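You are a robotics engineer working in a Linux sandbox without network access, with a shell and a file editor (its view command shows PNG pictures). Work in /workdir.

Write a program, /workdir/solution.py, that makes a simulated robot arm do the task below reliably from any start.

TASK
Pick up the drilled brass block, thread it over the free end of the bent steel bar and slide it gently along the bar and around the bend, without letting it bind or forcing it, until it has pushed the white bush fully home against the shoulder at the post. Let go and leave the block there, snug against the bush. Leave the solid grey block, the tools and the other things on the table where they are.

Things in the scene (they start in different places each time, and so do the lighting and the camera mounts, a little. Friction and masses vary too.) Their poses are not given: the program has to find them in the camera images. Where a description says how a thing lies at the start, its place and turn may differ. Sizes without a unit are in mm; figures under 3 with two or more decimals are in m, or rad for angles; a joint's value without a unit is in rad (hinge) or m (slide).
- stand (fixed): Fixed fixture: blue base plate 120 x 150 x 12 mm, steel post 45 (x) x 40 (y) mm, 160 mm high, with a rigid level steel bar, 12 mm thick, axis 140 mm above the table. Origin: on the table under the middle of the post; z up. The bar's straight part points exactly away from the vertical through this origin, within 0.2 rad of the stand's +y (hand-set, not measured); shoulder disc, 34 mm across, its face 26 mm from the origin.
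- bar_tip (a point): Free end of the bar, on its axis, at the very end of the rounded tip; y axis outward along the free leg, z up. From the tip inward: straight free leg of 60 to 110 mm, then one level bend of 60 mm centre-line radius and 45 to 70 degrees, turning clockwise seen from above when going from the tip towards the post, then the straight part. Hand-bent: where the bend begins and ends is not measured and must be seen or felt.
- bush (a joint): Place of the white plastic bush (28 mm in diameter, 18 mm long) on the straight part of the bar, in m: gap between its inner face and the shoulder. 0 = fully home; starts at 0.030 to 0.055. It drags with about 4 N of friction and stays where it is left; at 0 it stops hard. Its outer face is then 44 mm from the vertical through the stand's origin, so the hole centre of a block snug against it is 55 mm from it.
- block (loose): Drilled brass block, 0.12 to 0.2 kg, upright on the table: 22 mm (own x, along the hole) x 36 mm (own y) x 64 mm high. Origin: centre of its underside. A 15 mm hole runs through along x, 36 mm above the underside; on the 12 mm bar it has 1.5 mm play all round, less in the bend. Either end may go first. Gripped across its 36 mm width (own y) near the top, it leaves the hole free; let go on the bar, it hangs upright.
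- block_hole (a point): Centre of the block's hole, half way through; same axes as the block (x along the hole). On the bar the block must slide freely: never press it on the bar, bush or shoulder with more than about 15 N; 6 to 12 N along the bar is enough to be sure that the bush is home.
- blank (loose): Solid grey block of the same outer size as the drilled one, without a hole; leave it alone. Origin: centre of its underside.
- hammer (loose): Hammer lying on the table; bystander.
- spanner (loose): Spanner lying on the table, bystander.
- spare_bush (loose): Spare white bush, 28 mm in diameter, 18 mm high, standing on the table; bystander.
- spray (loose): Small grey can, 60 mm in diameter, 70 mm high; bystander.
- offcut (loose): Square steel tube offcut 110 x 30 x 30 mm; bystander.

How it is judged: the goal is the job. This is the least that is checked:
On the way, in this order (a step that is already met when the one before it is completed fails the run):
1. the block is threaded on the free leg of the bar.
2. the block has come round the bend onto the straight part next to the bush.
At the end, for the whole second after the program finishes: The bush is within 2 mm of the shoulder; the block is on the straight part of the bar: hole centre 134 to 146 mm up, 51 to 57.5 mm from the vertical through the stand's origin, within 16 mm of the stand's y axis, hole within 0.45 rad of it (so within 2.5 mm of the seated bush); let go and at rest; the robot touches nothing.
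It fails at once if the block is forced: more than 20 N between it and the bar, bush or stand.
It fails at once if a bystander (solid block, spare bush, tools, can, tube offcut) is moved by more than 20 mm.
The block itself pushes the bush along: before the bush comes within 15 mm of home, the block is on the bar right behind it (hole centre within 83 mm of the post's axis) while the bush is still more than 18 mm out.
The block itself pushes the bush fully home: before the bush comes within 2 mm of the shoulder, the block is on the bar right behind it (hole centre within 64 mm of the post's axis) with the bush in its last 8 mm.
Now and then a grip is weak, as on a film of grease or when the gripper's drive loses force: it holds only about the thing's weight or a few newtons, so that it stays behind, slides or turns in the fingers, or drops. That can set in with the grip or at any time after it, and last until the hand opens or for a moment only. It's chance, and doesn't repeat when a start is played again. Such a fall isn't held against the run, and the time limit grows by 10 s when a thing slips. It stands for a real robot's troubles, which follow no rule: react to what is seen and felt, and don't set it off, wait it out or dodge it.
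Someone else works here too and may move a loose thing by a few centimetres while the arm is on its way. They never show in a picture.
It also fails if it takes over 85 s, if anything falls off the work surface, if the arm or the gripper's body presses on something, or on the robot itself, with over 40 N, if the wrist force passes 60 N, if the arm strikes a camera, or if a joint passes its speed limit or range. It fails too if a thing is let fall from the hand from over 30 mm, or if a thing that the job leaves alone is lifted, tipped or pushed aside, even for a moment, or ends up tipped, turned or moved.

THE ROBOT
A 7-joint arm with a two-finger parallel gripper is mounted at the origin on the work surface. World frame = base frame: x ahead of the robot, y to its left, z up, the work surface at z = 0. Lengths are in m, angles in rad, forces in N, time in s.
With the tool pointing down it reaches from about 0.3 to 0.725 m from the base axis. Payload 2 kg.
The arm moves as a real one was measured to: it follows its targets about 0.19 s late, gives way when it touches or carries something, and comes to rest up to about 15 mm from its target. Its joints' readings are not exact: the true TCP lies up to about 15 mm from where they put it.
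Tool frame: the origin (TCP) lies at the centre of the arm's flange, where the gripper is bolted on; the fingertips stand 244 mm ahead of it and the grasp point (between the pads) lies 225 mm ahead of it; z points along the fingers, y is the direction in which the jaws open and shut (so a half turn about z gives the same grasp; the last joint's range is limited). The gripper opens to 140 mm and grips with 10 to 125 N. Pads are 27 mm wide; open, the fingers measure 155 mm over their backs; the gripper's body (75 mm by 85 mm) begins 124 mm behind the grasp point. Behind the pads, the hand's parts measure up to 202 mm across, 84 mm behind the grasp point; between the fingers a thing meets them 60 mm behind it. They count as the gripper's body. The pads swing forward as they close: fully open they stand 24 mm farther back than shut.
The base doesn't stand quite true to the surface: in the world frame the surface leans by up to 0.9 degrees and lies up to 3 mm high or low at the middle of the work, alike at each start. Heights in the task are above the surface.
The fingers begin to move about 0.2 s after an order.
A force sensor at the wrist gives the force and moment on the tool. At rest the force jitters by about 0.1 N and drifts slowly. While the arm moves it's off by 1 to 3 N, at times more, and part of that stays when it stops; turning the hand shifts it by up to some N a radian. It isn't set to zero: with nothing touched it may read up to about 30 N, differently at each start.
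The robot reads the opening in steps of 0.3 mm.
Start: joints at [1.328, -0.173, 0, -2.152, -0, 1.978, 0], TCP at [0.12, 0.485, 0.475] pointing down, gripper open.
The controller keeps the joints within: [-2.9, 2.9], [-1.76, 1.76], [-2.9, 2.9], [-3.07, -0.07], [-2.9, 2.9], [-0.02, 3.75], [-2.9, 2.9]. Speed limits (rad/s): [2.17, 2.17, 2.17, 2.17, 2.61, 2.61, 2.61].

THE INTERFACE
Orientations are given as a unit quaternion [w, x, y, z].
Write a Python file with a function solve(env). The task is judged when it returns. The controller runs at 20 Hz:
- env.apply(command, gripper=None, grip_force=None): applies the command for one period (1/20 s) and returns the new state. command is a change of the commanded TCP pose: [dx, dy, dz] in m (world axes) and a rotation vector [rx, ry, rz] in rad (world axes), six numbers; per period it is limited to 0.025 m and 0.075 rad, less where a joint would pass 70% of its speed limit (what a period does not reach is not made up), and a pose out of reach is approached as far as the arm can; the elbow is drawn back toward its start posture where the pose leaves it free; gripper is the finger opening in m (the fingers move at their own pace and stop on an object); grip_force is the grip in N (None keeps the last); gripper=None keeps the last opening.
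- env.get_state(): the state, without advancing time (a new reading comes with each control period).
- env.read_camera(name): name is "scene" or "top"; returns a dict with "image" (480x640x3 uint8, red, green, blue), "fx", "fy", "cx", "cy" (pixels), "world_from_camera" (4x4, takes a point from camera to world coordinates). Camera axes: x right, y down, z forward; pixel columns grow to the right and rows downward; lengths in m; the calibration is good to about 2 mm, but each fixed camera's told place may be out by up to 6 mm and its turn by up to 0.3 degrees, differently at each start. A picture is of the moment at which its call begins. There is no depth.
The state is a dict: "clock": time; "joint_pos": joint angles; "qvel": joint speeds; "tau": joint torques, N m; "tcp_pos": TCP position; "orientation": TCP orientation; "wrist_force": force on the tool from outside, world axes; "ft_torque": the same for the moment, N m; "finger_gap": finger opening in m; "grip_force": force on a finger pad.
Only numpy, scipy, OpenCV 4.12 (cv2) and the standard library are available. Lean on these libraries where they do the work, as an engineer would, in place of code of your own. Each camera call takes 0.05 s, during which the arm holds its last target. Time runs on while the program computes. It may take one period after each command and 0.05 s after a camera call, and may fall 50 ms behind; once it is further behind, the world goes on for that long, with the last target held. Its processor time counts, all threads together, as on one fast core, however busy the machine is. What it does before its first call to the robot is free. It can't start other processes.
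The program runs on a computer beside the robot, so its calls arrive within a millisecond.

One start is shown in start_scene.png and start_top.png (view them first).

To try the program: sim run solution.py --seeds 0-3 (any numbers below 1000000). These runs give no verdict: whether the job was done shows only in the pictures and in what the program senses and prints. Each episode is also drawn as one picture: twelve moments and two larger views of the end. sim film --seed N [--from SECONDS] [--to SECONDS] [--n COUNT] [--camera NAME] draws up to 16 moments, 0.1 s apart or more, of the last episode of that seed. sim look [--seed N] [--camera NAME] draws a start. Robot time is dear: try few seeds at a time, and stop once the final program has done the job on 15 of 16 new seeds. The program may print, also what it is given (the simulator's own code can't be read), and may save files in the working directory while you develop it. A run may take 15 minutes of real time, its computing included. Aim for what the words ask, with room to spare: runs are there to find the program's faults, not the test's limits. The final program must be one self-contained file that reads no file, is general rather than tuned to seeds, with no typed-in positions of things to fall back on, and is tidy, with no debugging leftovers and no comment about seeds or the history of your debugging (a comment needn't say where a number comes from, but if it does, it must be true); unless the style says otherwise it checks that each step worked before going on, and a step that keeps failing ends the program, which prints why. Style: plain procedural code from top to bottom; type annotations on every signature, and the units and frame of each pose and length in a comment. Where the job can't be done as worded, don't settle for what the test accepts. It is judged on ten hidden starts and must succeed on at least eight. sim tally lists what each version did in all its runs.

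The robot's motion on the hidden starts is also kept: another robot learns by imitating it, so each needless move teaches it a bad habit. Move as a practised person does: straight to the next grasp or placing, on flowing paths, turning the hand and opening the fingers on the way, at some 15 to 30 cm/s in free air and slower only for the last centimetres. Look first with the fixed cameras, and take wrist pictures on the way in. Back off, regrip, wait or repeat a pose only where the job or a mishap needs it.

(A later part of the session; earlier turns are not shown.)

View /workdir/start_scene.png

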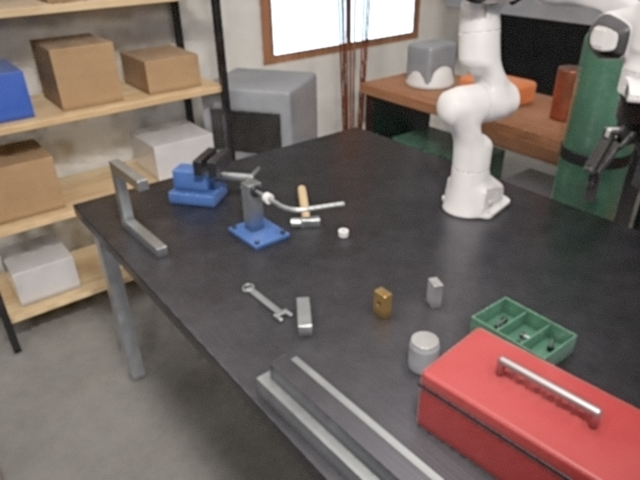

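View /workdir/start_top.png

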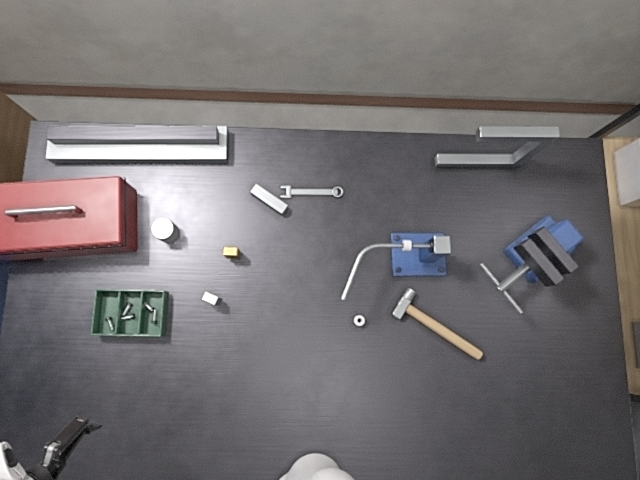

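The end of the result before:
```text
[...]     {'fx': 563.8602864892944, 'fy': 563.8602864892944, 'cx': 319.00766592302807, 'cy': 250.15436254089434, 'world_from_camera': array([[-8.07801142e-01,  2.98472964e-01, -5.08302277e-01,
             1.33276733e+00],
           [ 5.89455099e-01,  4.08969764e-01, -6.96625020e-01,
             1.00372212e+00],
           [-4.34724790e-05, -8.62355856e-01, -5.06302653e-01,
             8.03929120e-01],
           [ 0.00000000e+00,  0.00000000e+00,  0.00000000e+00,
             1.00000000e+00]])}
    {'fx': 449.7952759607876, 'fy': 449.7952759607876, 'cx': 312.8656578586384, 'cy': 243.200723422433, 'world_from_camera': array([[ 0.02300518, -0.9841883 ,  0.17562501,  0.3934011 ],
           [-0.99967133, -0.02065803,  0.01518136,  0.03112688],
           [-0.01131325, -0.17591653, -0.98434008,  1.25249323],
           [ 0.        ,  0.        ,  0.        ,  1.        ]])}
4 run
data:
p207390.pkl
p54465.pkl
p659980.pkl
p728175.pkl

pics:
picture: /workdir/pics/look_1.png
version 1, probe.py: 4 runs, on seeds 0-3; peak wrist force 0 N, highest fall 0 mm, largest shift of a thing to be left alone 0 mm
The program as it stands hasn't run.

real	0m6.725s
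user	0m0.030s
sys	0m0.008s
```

```bash
cd /workdir; cat > v.py <<'E'
import pickle,cv2,numpy as np
ks=[728175,207390,54465,659980]
D=[pickle.load(open(f'data/p{k}.pkl','rb')) for k in ks]
for c in ('scene','top'):
    ims=[d[c][0]['image'][...,::-1] for d in D]
    cv2.imwrite(f'pics/all_{c}.png',np.vstack([np.hstack(ims[:2]),np.hstack(ims[2:])]))
    a=D[0][c]; print(np.std(a[0]['image'].astype(float)-a[1]['image'])/1.414)
E
python3 v.py; ls pics
```

View /workdir/pics/all_scene.png

View /workdir/pics/all_top.png

View /workdir/pics/look_1.png

```text
1.4622564821066832
2.3091215427411034
all_scene.png
all_top.png
look_1.png
```

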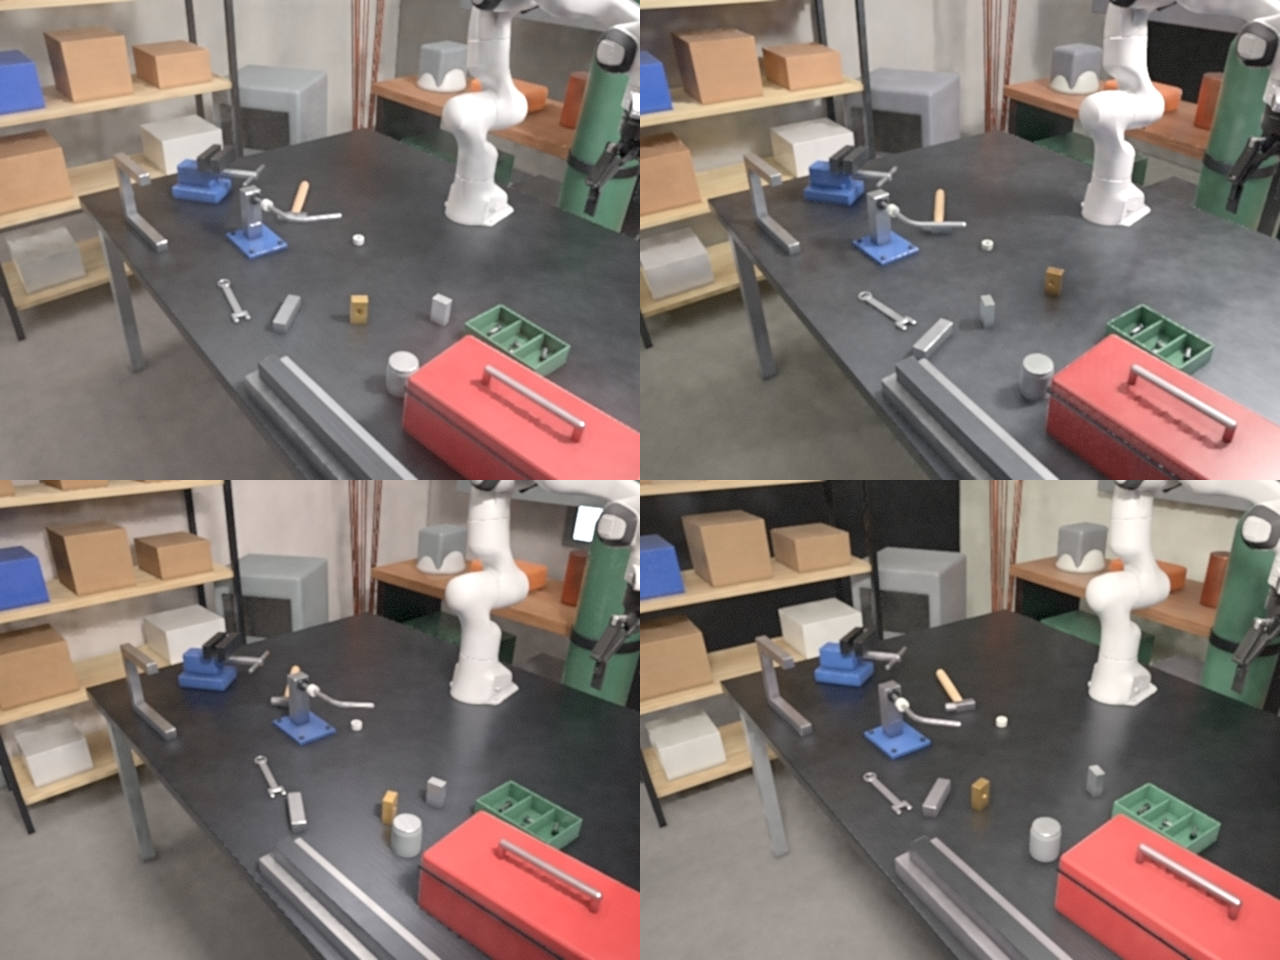

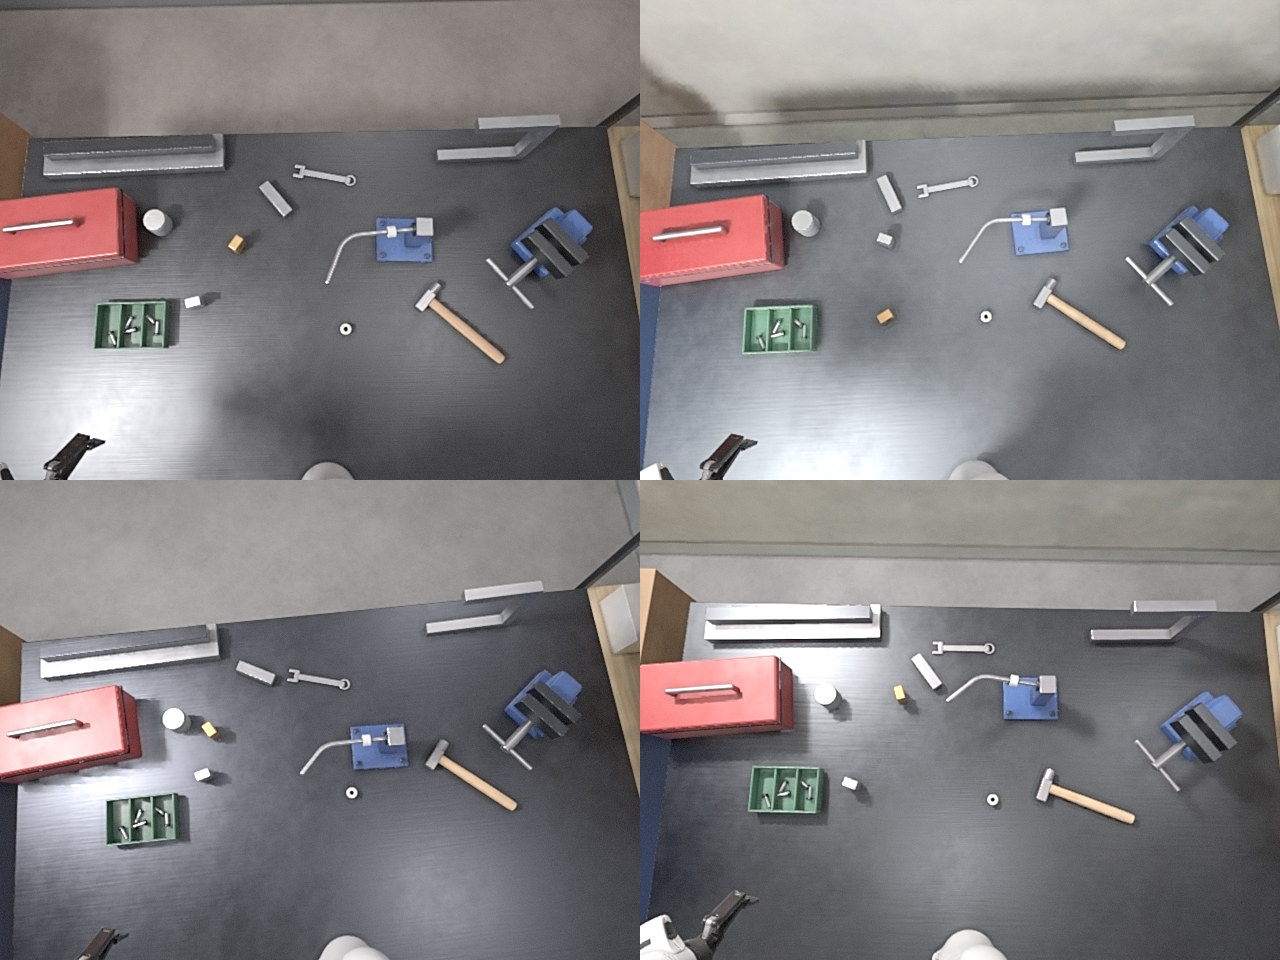

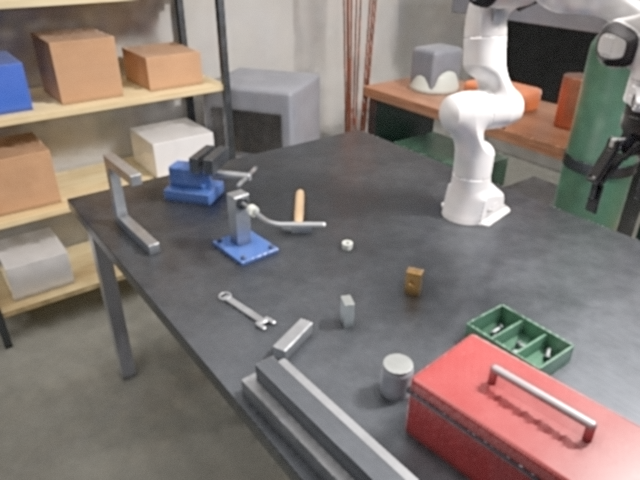

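```bash
cd /workdir; cat > v2.py <<'E'
import pickle,cv2,numpy as np
ks=[728175,207390,54465,659980]
D=[pickle.load(open(f'data/p{k}.pkl','rb')) for k in ks]
def crop(d,c,x,y,w,h,s):
    im=np.mean([a['image'] for a in d[c]],0).astype(np.uint8)[...,::-1]
    return cv2.resize(im[y-h//2:y+h//2,x-w//2:x+w//2],None,fx=s,fy=s,interpolation=cv2.INTER_CUBIC)
T=[(380,250),(375,240),(355,270),(360,215)];S=[(285,220),(270,225),(325,225),(275,235)]
cv2.imwrite('pics/z1.png',np.vstack([np.hstack([crop(d,'top',*t,140,80,5),crop(d,'scene',*s,140,80,5)]) for d,t,s in zip(D,T,S)]))
T=[(236,243),(245,316),(210,250),(259,213)];S=[(359,309),(414,281),(389,327),(340,314)]
cv2.imwrite('pics/z2.png',np.hstack([np.vstack([crop(d,'top',*t,40,40,9),crop(d,'scene',*s,40,40,9)]) for d,t,s in zip(D,T,S)]))
E
python3 v2.py
```

View /workdir/pics/z1.png

View /workdir/pics/z2.png

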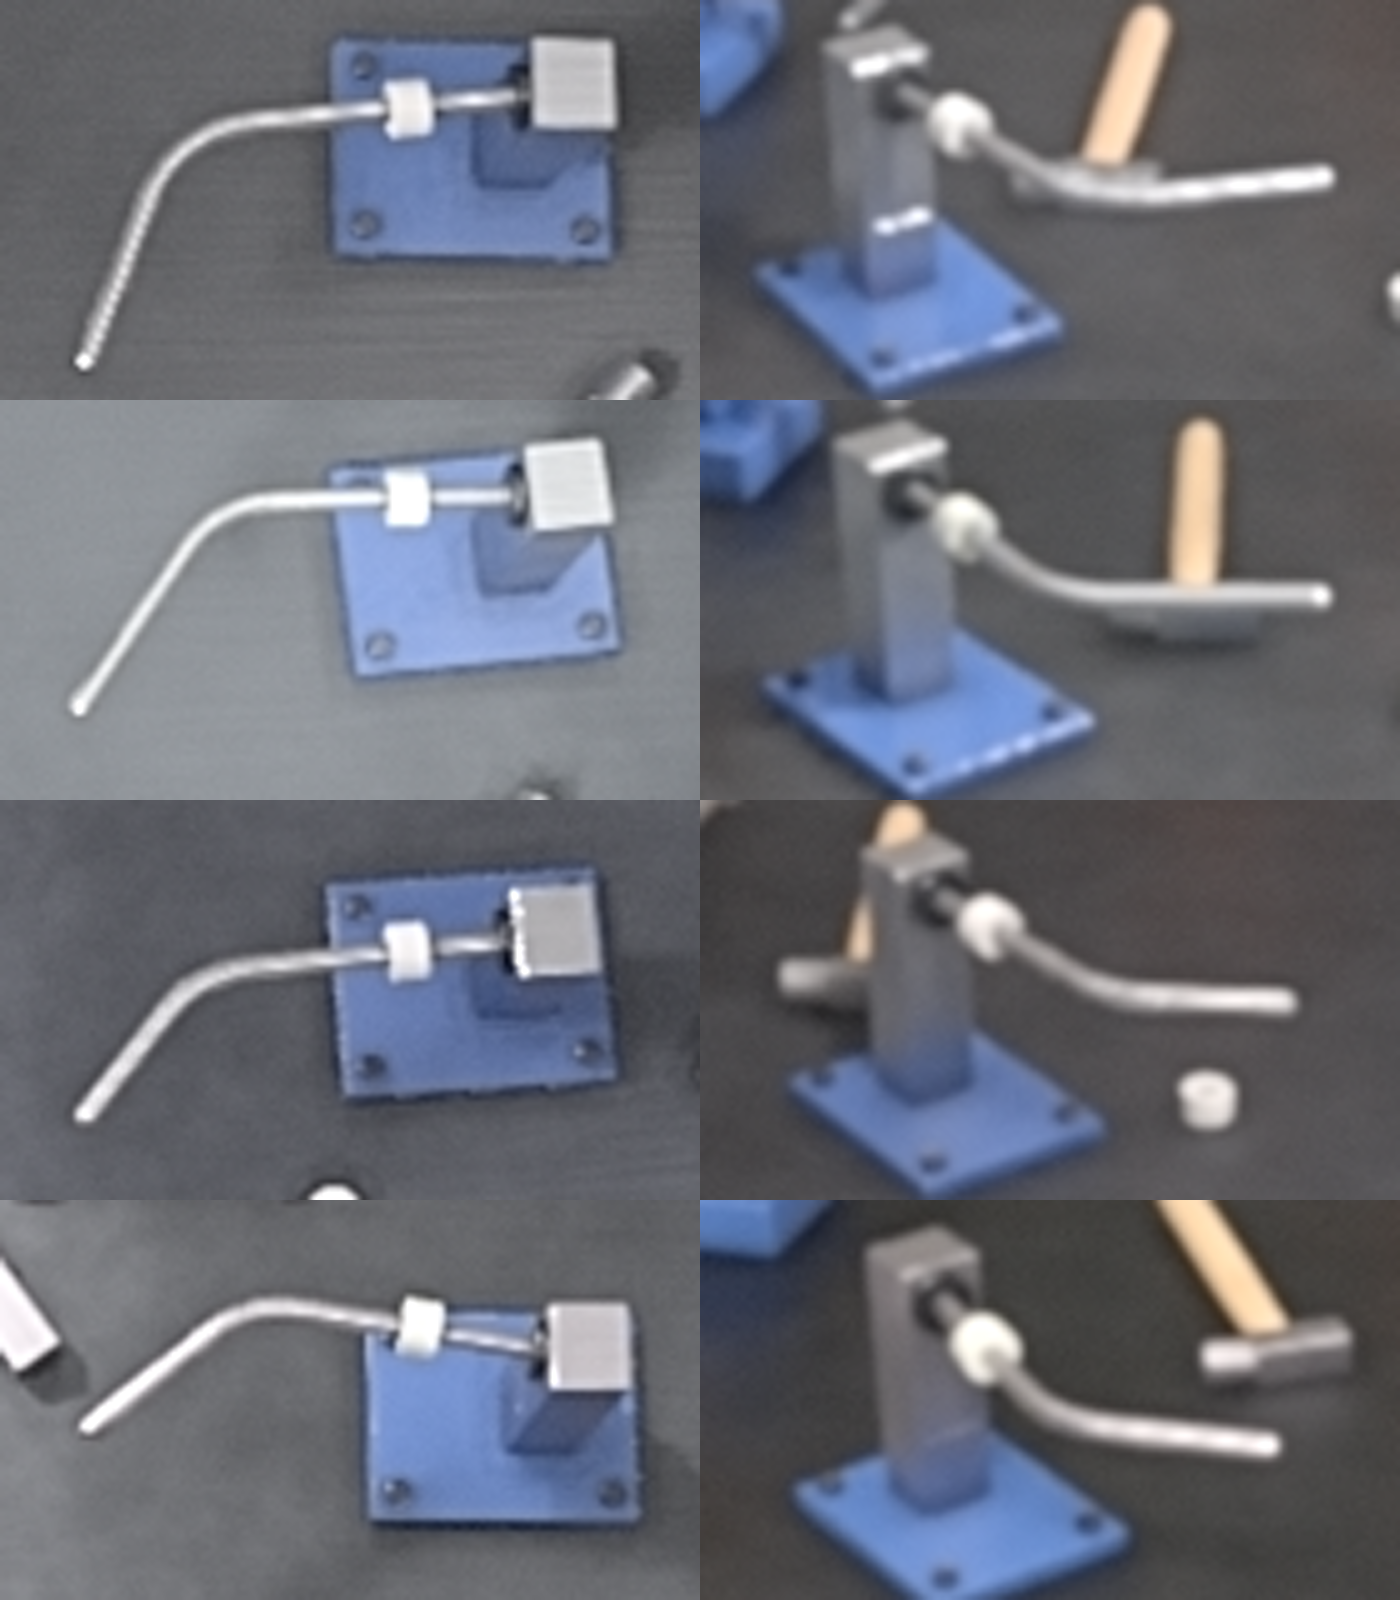

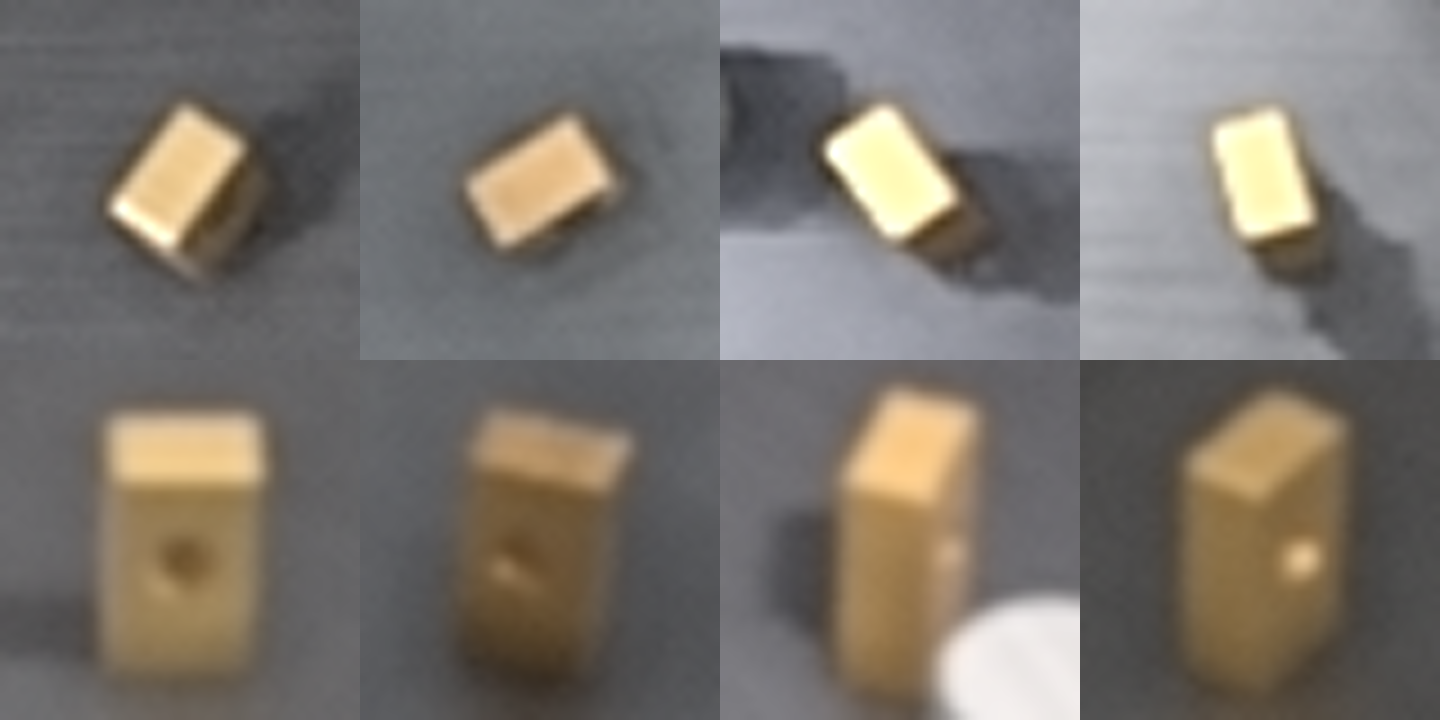

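```bash
cd /workdir; cat > exp1.py <<'E'
import numpy as np, pickle, cv2
from scipy.spatial.transform import Rotation as Rot, Slerp
def back(c,uv,z):
    T=c['world_from_camera'];uv=np.atleast_2d(uv)
    d=np.c_[(uv[:,0]-c['cx'])/c['fx'],(uv[:,1]-c['cy'])/c['fy'],np.ones(len(uv))]@T[:3,:3].T
    return T[:3,3]+d*((z-T[2,3])/d[:,2])[:,None]
def solve(env):
    log=[];pics=[]
    s=env.get_state();key=int(abs(s['wrist_force'][0])*1e5)
    def snap(tag):
        pics.append((tag,env.get_state(),env.read_camera('top'),env.read_camera('scene')))
    snap('start');c=pics[0][2]
    im=c['image'].astype(float)
    m=((im[...,0]-im[...,2]>35)&(im[...,1]-im[...,2]>25)&(im[...,1]>140)).astype(np.uint8)
    m[:190]=0;m[340:]=0;m[:,:170]=0;m[:,300:]=0
    v,u=np.nonzero(m);P=back(c,np.c_[u,v],0.064)
    b=P.mean(0);w,V=np.linalg.eigh(np.cov(P[:,:2].T));h=np.arctan2(V[1,0],V[0,0])
    h=(h+np.radians(110))%np.pi-np.radians(110)
    print(key,b,np.degrees(h))
    q=s['orientation'];st={'p':s['tcp_pos'].copy(),'R':Rot.from_quat([*q[1:],q[0]])}
    def ori(h,l): return Rot.from_euler('z',h)*Rot.from_euler('y',-l)*Rot.from_euler('x',np.pi)
    def step(p,R,g=None,f=None):
        s=env.apply(np.r_[p-st['p'],(R*st['R'].inv()).as_rotvec()],g,f);st['p']=p;st['R']=R
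        log.append((p,R.as_quat(),s));return s
    cur={'g':st['p']+st['R'].apply([0,0,.225]),'h':1.328,'l':0.}
    def move(g,h,l,T,op=None,hold=20):
        n=int(T*20)
        for i in range(1,n+1):
            t=i/n;a=t*t*(3-2*t)
            R=ori(cur['h']+(h-cur['h'])*a,cur['l']+(l-cur['l'])*a)
            step(cur['g']+(g-cur['g'])*a-R.apply([0,0,.225]),R,op)
        cur.update(g=np.array(g),h=h,l=l)
        for i in range(hold): step(st['p'],st['R'])
    L=0.52
    move(np.r_[b[:2],0.16],h,L,3.5,0.08);snap('above')
    move(np.r_[b[:2],0.10],h,L,0.8,hold=12);snap('above2')
    move(np.r_[b[:2],0.05],h,L,0.8);snap('at')
    for i in range(25): step(st['p'],st['R'],0.0,40)
    snap('grip')
    move(np.r_[b[:2],0.155],h,L,1.0);snap('lift')
    move(np.r_[0.45,0.04,0.155],-0.55,L,2.0);snap('pre')
    for d in ([0.003,0,0],[0,0.003,0],[0,0,0.003],[-0.003,-0.003,-0.003]):
        move(cur['g']+d,-0.55,L,0.1,hold=14)
    move(cur['g']+[-0.06,0.04,0],-0.55,L,2.5,hold=10);snap('pre2')
    move(cur['g']+[0.04,0.0,0],-1.5,L,2.5,hold=10);snap('pre3')
    pickle.dump((log,pics),open(f'data/e{key}.pkl','wb'))
E
sim run exp1.py --seeds 0-1; ls pics data
```

```text
seed 0: ran (25.35 s)
  peaks (forces smoothed over 0.04 s; joint_speed as a share of its limit): {'wrist_N': 4.3, 'joint_speed': 0.7}
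  printed:
    728175 [0.63409126 0.2275937  0.064     ] 53.38638591827664
seed 1: ran (25.35 s)
  peaks (forces smoothed over 0.04 s; joint_speed as a share of its limit): {'wrist_N': 2.69, 'joint_speed': 0.3}
  printed:
    207390 [0.43744656 0.22394007 0.064     ] 30.019010912845573
seed 0 drawn, picture: /workdir/pics/film_6_0.png
seed 1 drawn, picture: /workdir/pics/film_6_1.png
2 run
data:
e207390.pkl
e728175.pkl
p207390.pkl
p54465.pkl
p659980.pkl
p728175.pkl

pics:
all_scene.png
all_top.png
film_6_0.png
film_6_1.png
look_1.png
z1.png
z2.png
```

```bash
cd /workdir; cat > u.py <<'E'
import pickle,cv2,numpy as np
from scipy.spatial.transform import Rotation as Rot
np.set_printoptions(precision=3,suppress=True,linewidth=200)
def proj(c,P):
    T=c['world_from_camera'];q=(np.asarray(P)-T[:3,3])@T[:3,:3]
    return np.stack([c['fx']*q[...,0]/q[...,2]+c['cx'],c['fy']*q[...,1]/q[...,2]+c['cy']],-1)
def RR(s): q=s['orientation'];return Rot.from_quat([*q[1:],q[0]])
def gp(s): return s['tcp_pos']+RR(s).apply([0,0,.225])
def plot(series,name,W=1500,H=170):
    out=[]
    for title,Y in series:
        Y=np.asarray(Y,float);Y=Y.reshape(len(Y),-1);im=np.full((H,W,3),255,np.uint8);lo,hi=np.nanmin(Y),np.nanmax(Y);hi+=1e-9
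        for k in range(0,len(Y),20):
            x=int(k*(W-1)/len(Y));cv2.line(im,(x,0),(x,H),(225,225,225));cv2.putText(im,str(k//20),(x,H-4),0,.35,(0,0,0))
        y0=int((hi-0)/(hi-lo)*(H-10)+5);cv2.line(im,(0,y0),(W,y0),(170,170,170))
        for j in range(Y.shape[1]):
            pts=np.c_[np.arange(len(Y))*(W-1)/len(Y),(hi-Y[:,j])/(hi-lo)*(H-10)+5]
            cv2.polylines(im,[np.int32(np.nan_to_num(pts)*16)],False,[(0,0,255),(0,160,0),(255,0,0),(0,0,0)][j%4],1,cv2.LINE_AA,4)
        cv2.putText(im,f'{title} [{lo:.3g},{hi:.3g}]',(5,14),0,.5,(0,0,0));im[-1]=0;out.append(im)
    cv2.imwrite(name,np.vstack(out))
E
cat > v3.py <<'E'
from u import *
S=[]
for k in (728175,207390):
    log,pics=pickle.load(open(f'data/e{k}.pkl','rb'))
    rows=[]
    for tag,s,t,sc in pics[1:]:
        r=[]
        for c in (t,sc):
            u,v=proj(c,gp(s));im=cv2.getRectSubPix(c['image'][...,::-1].copy(),(90,90),(u,v));im=cv2.resize(im,None,fx=4,fy=4,interpolation=cv2.INTER_CUBIC)
            for sg in (-1,1):
              for dx in (-.0135,.0135):
                a=(proj(c,s['tcp_pos']+RR(s).apply([dx,sg*s['finger_gap']/2,.24]))-[u,v])*4+180
                cv2.circle(im,tuple(np.int32(a)),2,(0,0,255),-1)
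            cv2.circle(im,(180,180),2,(0,255,0),-1);cv2.putText(im,tag,(5,15),0,.5,(0,255,255));r.append(im)
        rows.append(np.vstack(r))
    cv2.imwrite(f'pics/e{k}.png',np.vstack([np.hstack(rows[:4]),np.hstack(rows[4:])]))
    p=np.array([l[0] for l in log]);g=lambda n:np.array([l[2][n] for l in log])
    Rc=Rot.from_quat([l[1] for l in log]);Rm=Rot.concatenate([RR(l[2]) for l in log])
    gc=p+Rc.apply([0,0,.225]);gm=g('tcp_pos')+Rm.apply([0,0,.225])
    plot([('g',gm),('gerr mm lag4',np.clip((gm[4:]-gc[:-4])*1e3,-30,30)),('rot err',np.clip(np.degrees((Rm[4:]*Rc[:-4].inv()).as_rotvec()),-4,4)),('F',g('wrist_force')-g('wrist_force')[0]),('T',g('ft_torque')-g('ft_torque')[0]),('gap',g('finger_gap')),('gf',g('grip_force'))],f'pics/p{k}.png')
E
python3 v3.py
```

View /workdir/pics/e207390.png

View /workdir/pics/e728175.png

View /workdir/pics/p207390.png

View /workdir/pics/film_6_1.png

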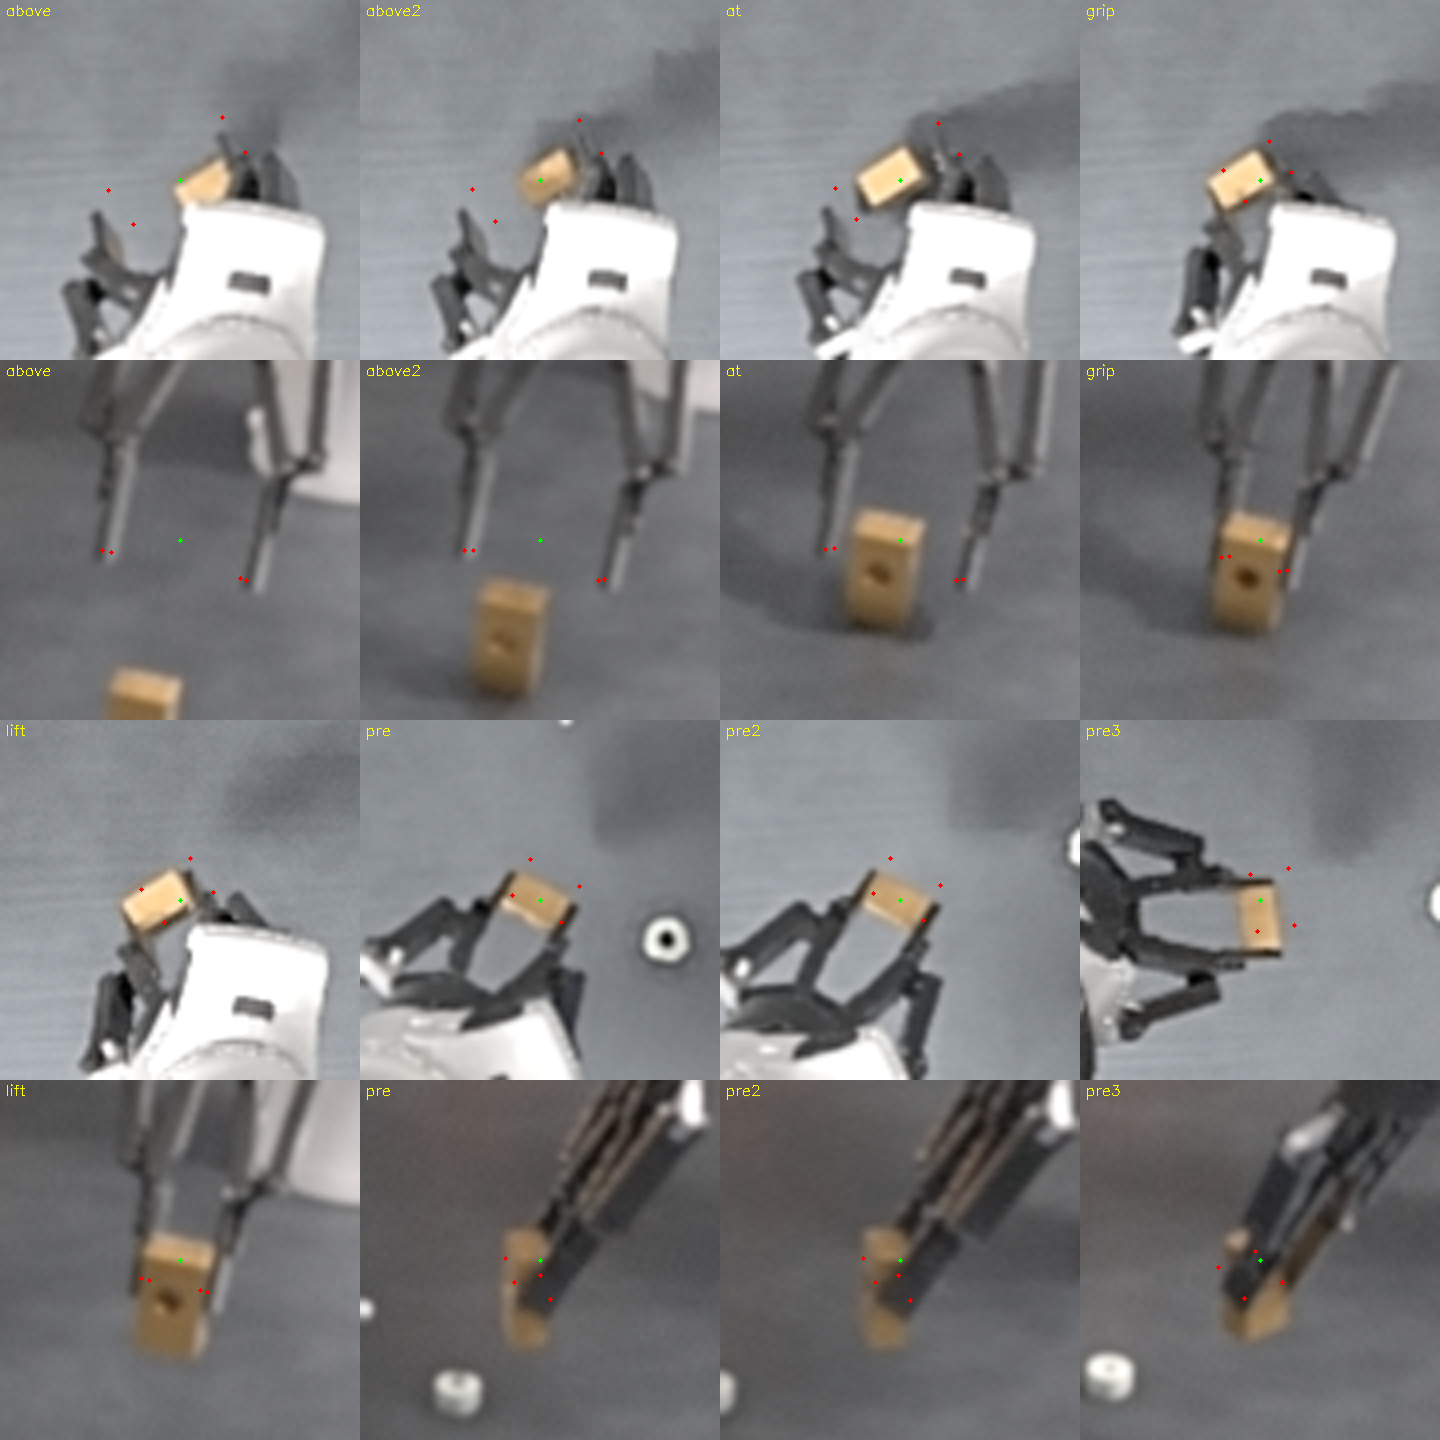

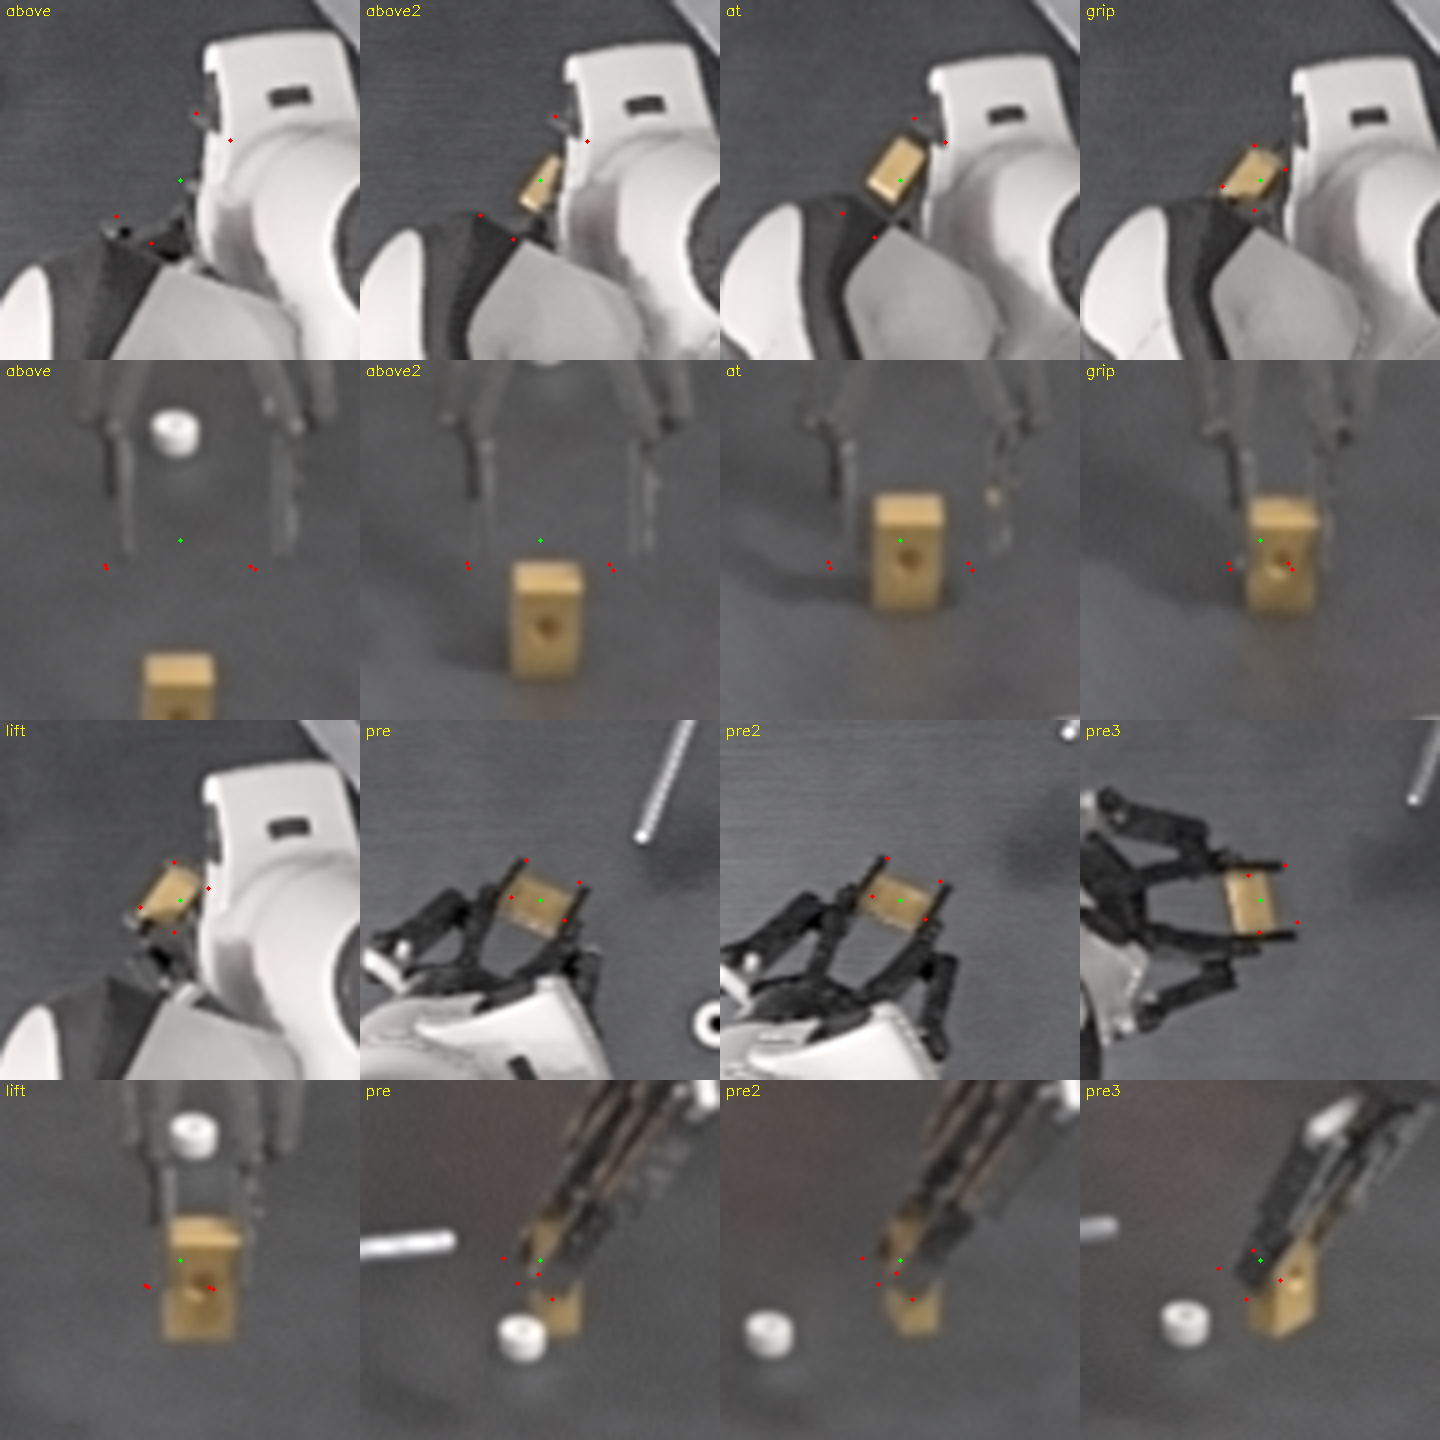

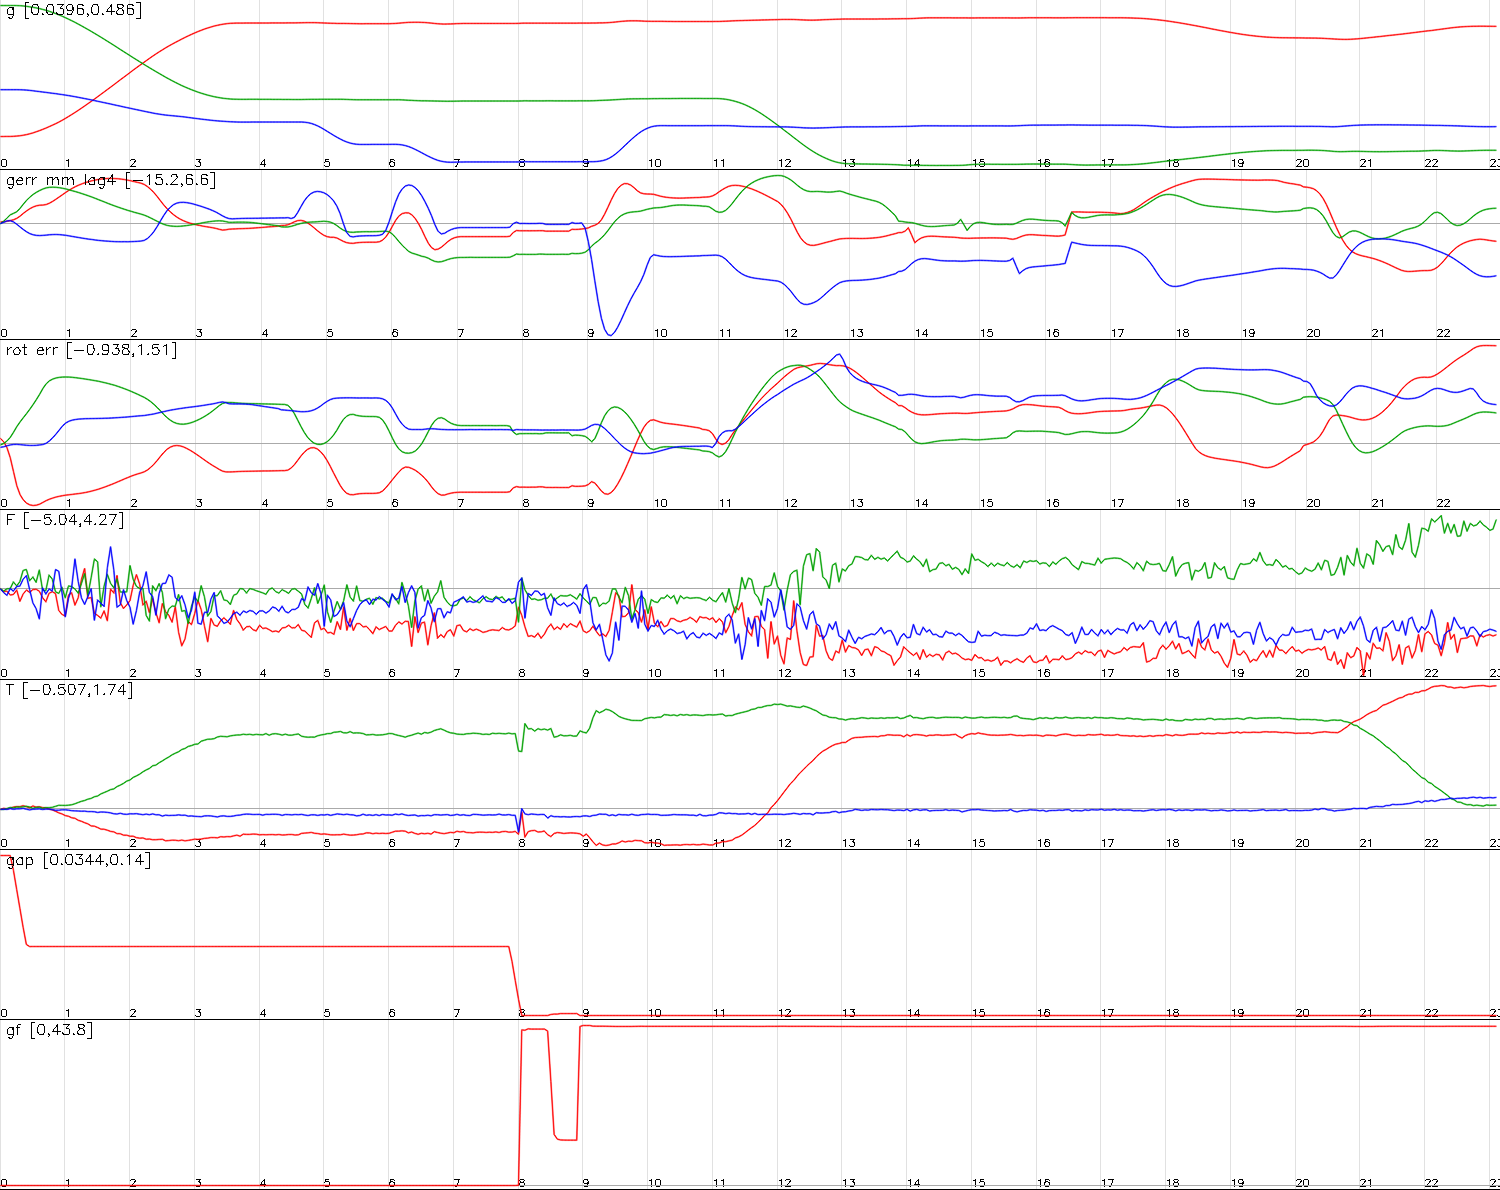

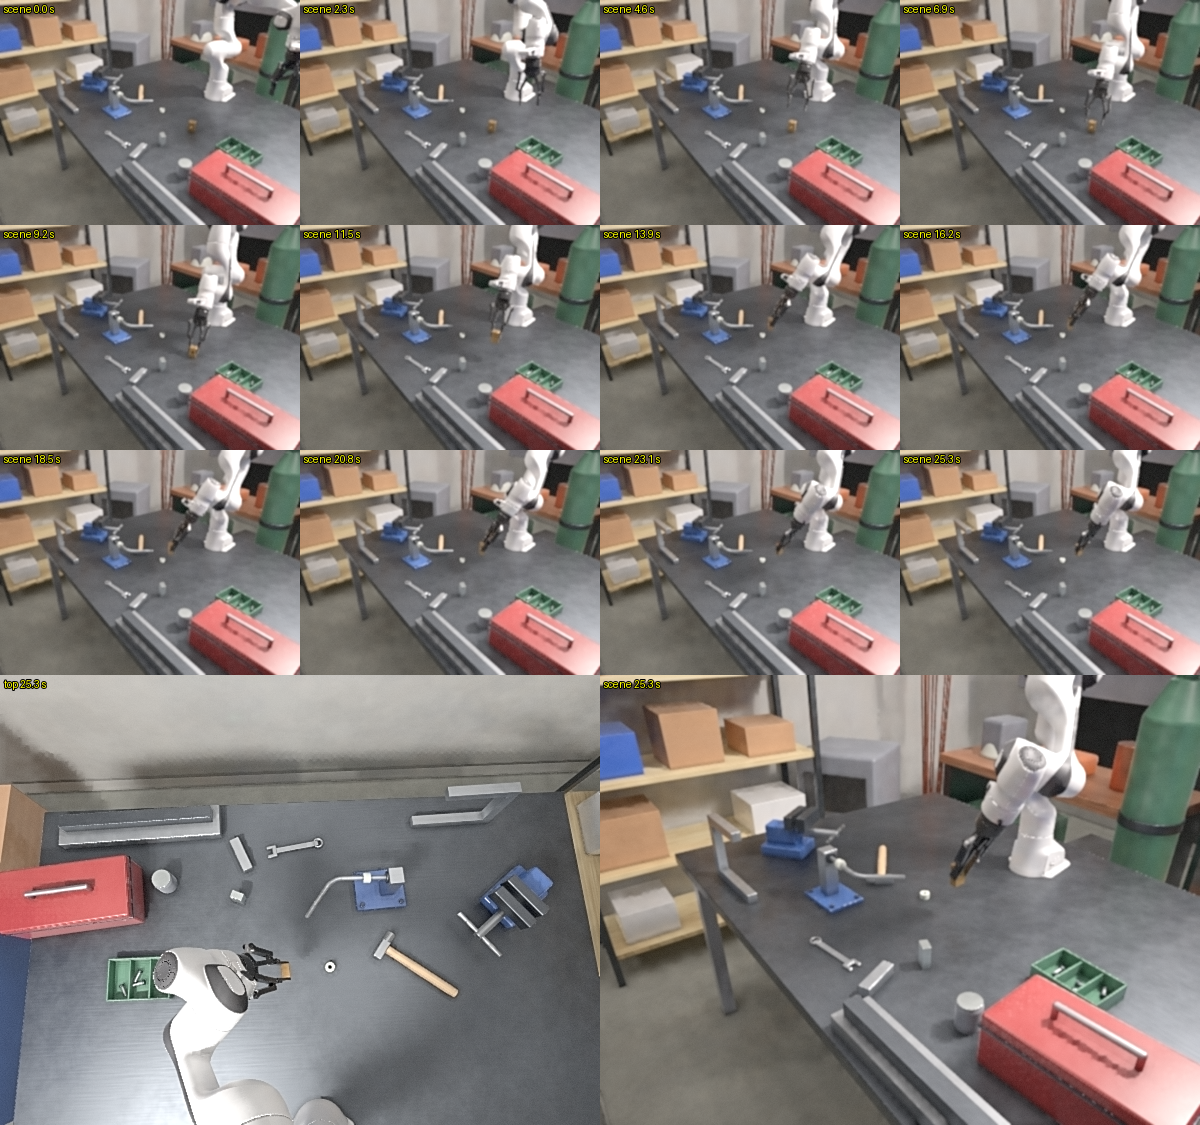

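```bash
cd /workdir; cat > v4.py <<'E'
from u import *
S=[]
for k in (728175,207390):
    log,pics=pickle.load(open(f'data/e{k}.pkl','rb'))
    g=lambda n:np.array([l[2][n] for l in log])
    Rm=Rot.concatenate([RR(l[2]) for l in log]);M=Rm.as_matrix()
    T=g('ft_torque');F=g('wrist_force')
    Tt=Rm.inv().apply(T);Ft=Rm.inv().apply(F)
    Tw=Rm.inv().apply(T-T[0])
    S+=[('Ttool',(Tt-Tt[140])[70:]),('Ttool, world bias',(Tw-Tw[140])[70:]),('F',(F-F[140])[70:]),('gf',g('grip_force')[70:])]
    print(g('finger_gap')[155:200:3], np.std(np.diff(Tt[270:300],axis=0),0),np.std(np.diff(F[270:300],axis=0),0))
    print(g('joint_pos')[[140,270,460]])
plot(S,'pics/p.png')
E
python3 v4.py
```

View /workdir/pics/p.png

```text
[0.08  0.07  0.035 0.035 0.035 0.035 0.035 0.035 0.035 0.035 0.035 0.035 0.035 0.035 0.035] [0.012 0.011 0.006] [0.229 0.333 0.224]
[[ 0.227  0.363  0.075 -2.154  0.923  2.791 -1.477]
 [-0.359 -0.471  0.647 -2.834 -0.134  2.846  0.842]
 [ 0.032 -0.068  0.431 -2.346 -0.514  2.078  2.143]]
[0.08  0.07  0.034 0.034 0.034 0.035 0.036 0.036 0.034 0.034 0.034 0.034 0.034 0.034 0.034] [0.014 0.012 0.007] [0.263 0.248 0.288]
[[ 0.674 -0.011 -0.287 -2.913 -0.22   3.413  0.083]
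 [-0.175 -0.507  0.443 -2.88  -0.373  2.762  1.118]
 [ 0.106 -0.098  0.371 -2.377 -0.467  2.032  2.224]]
```

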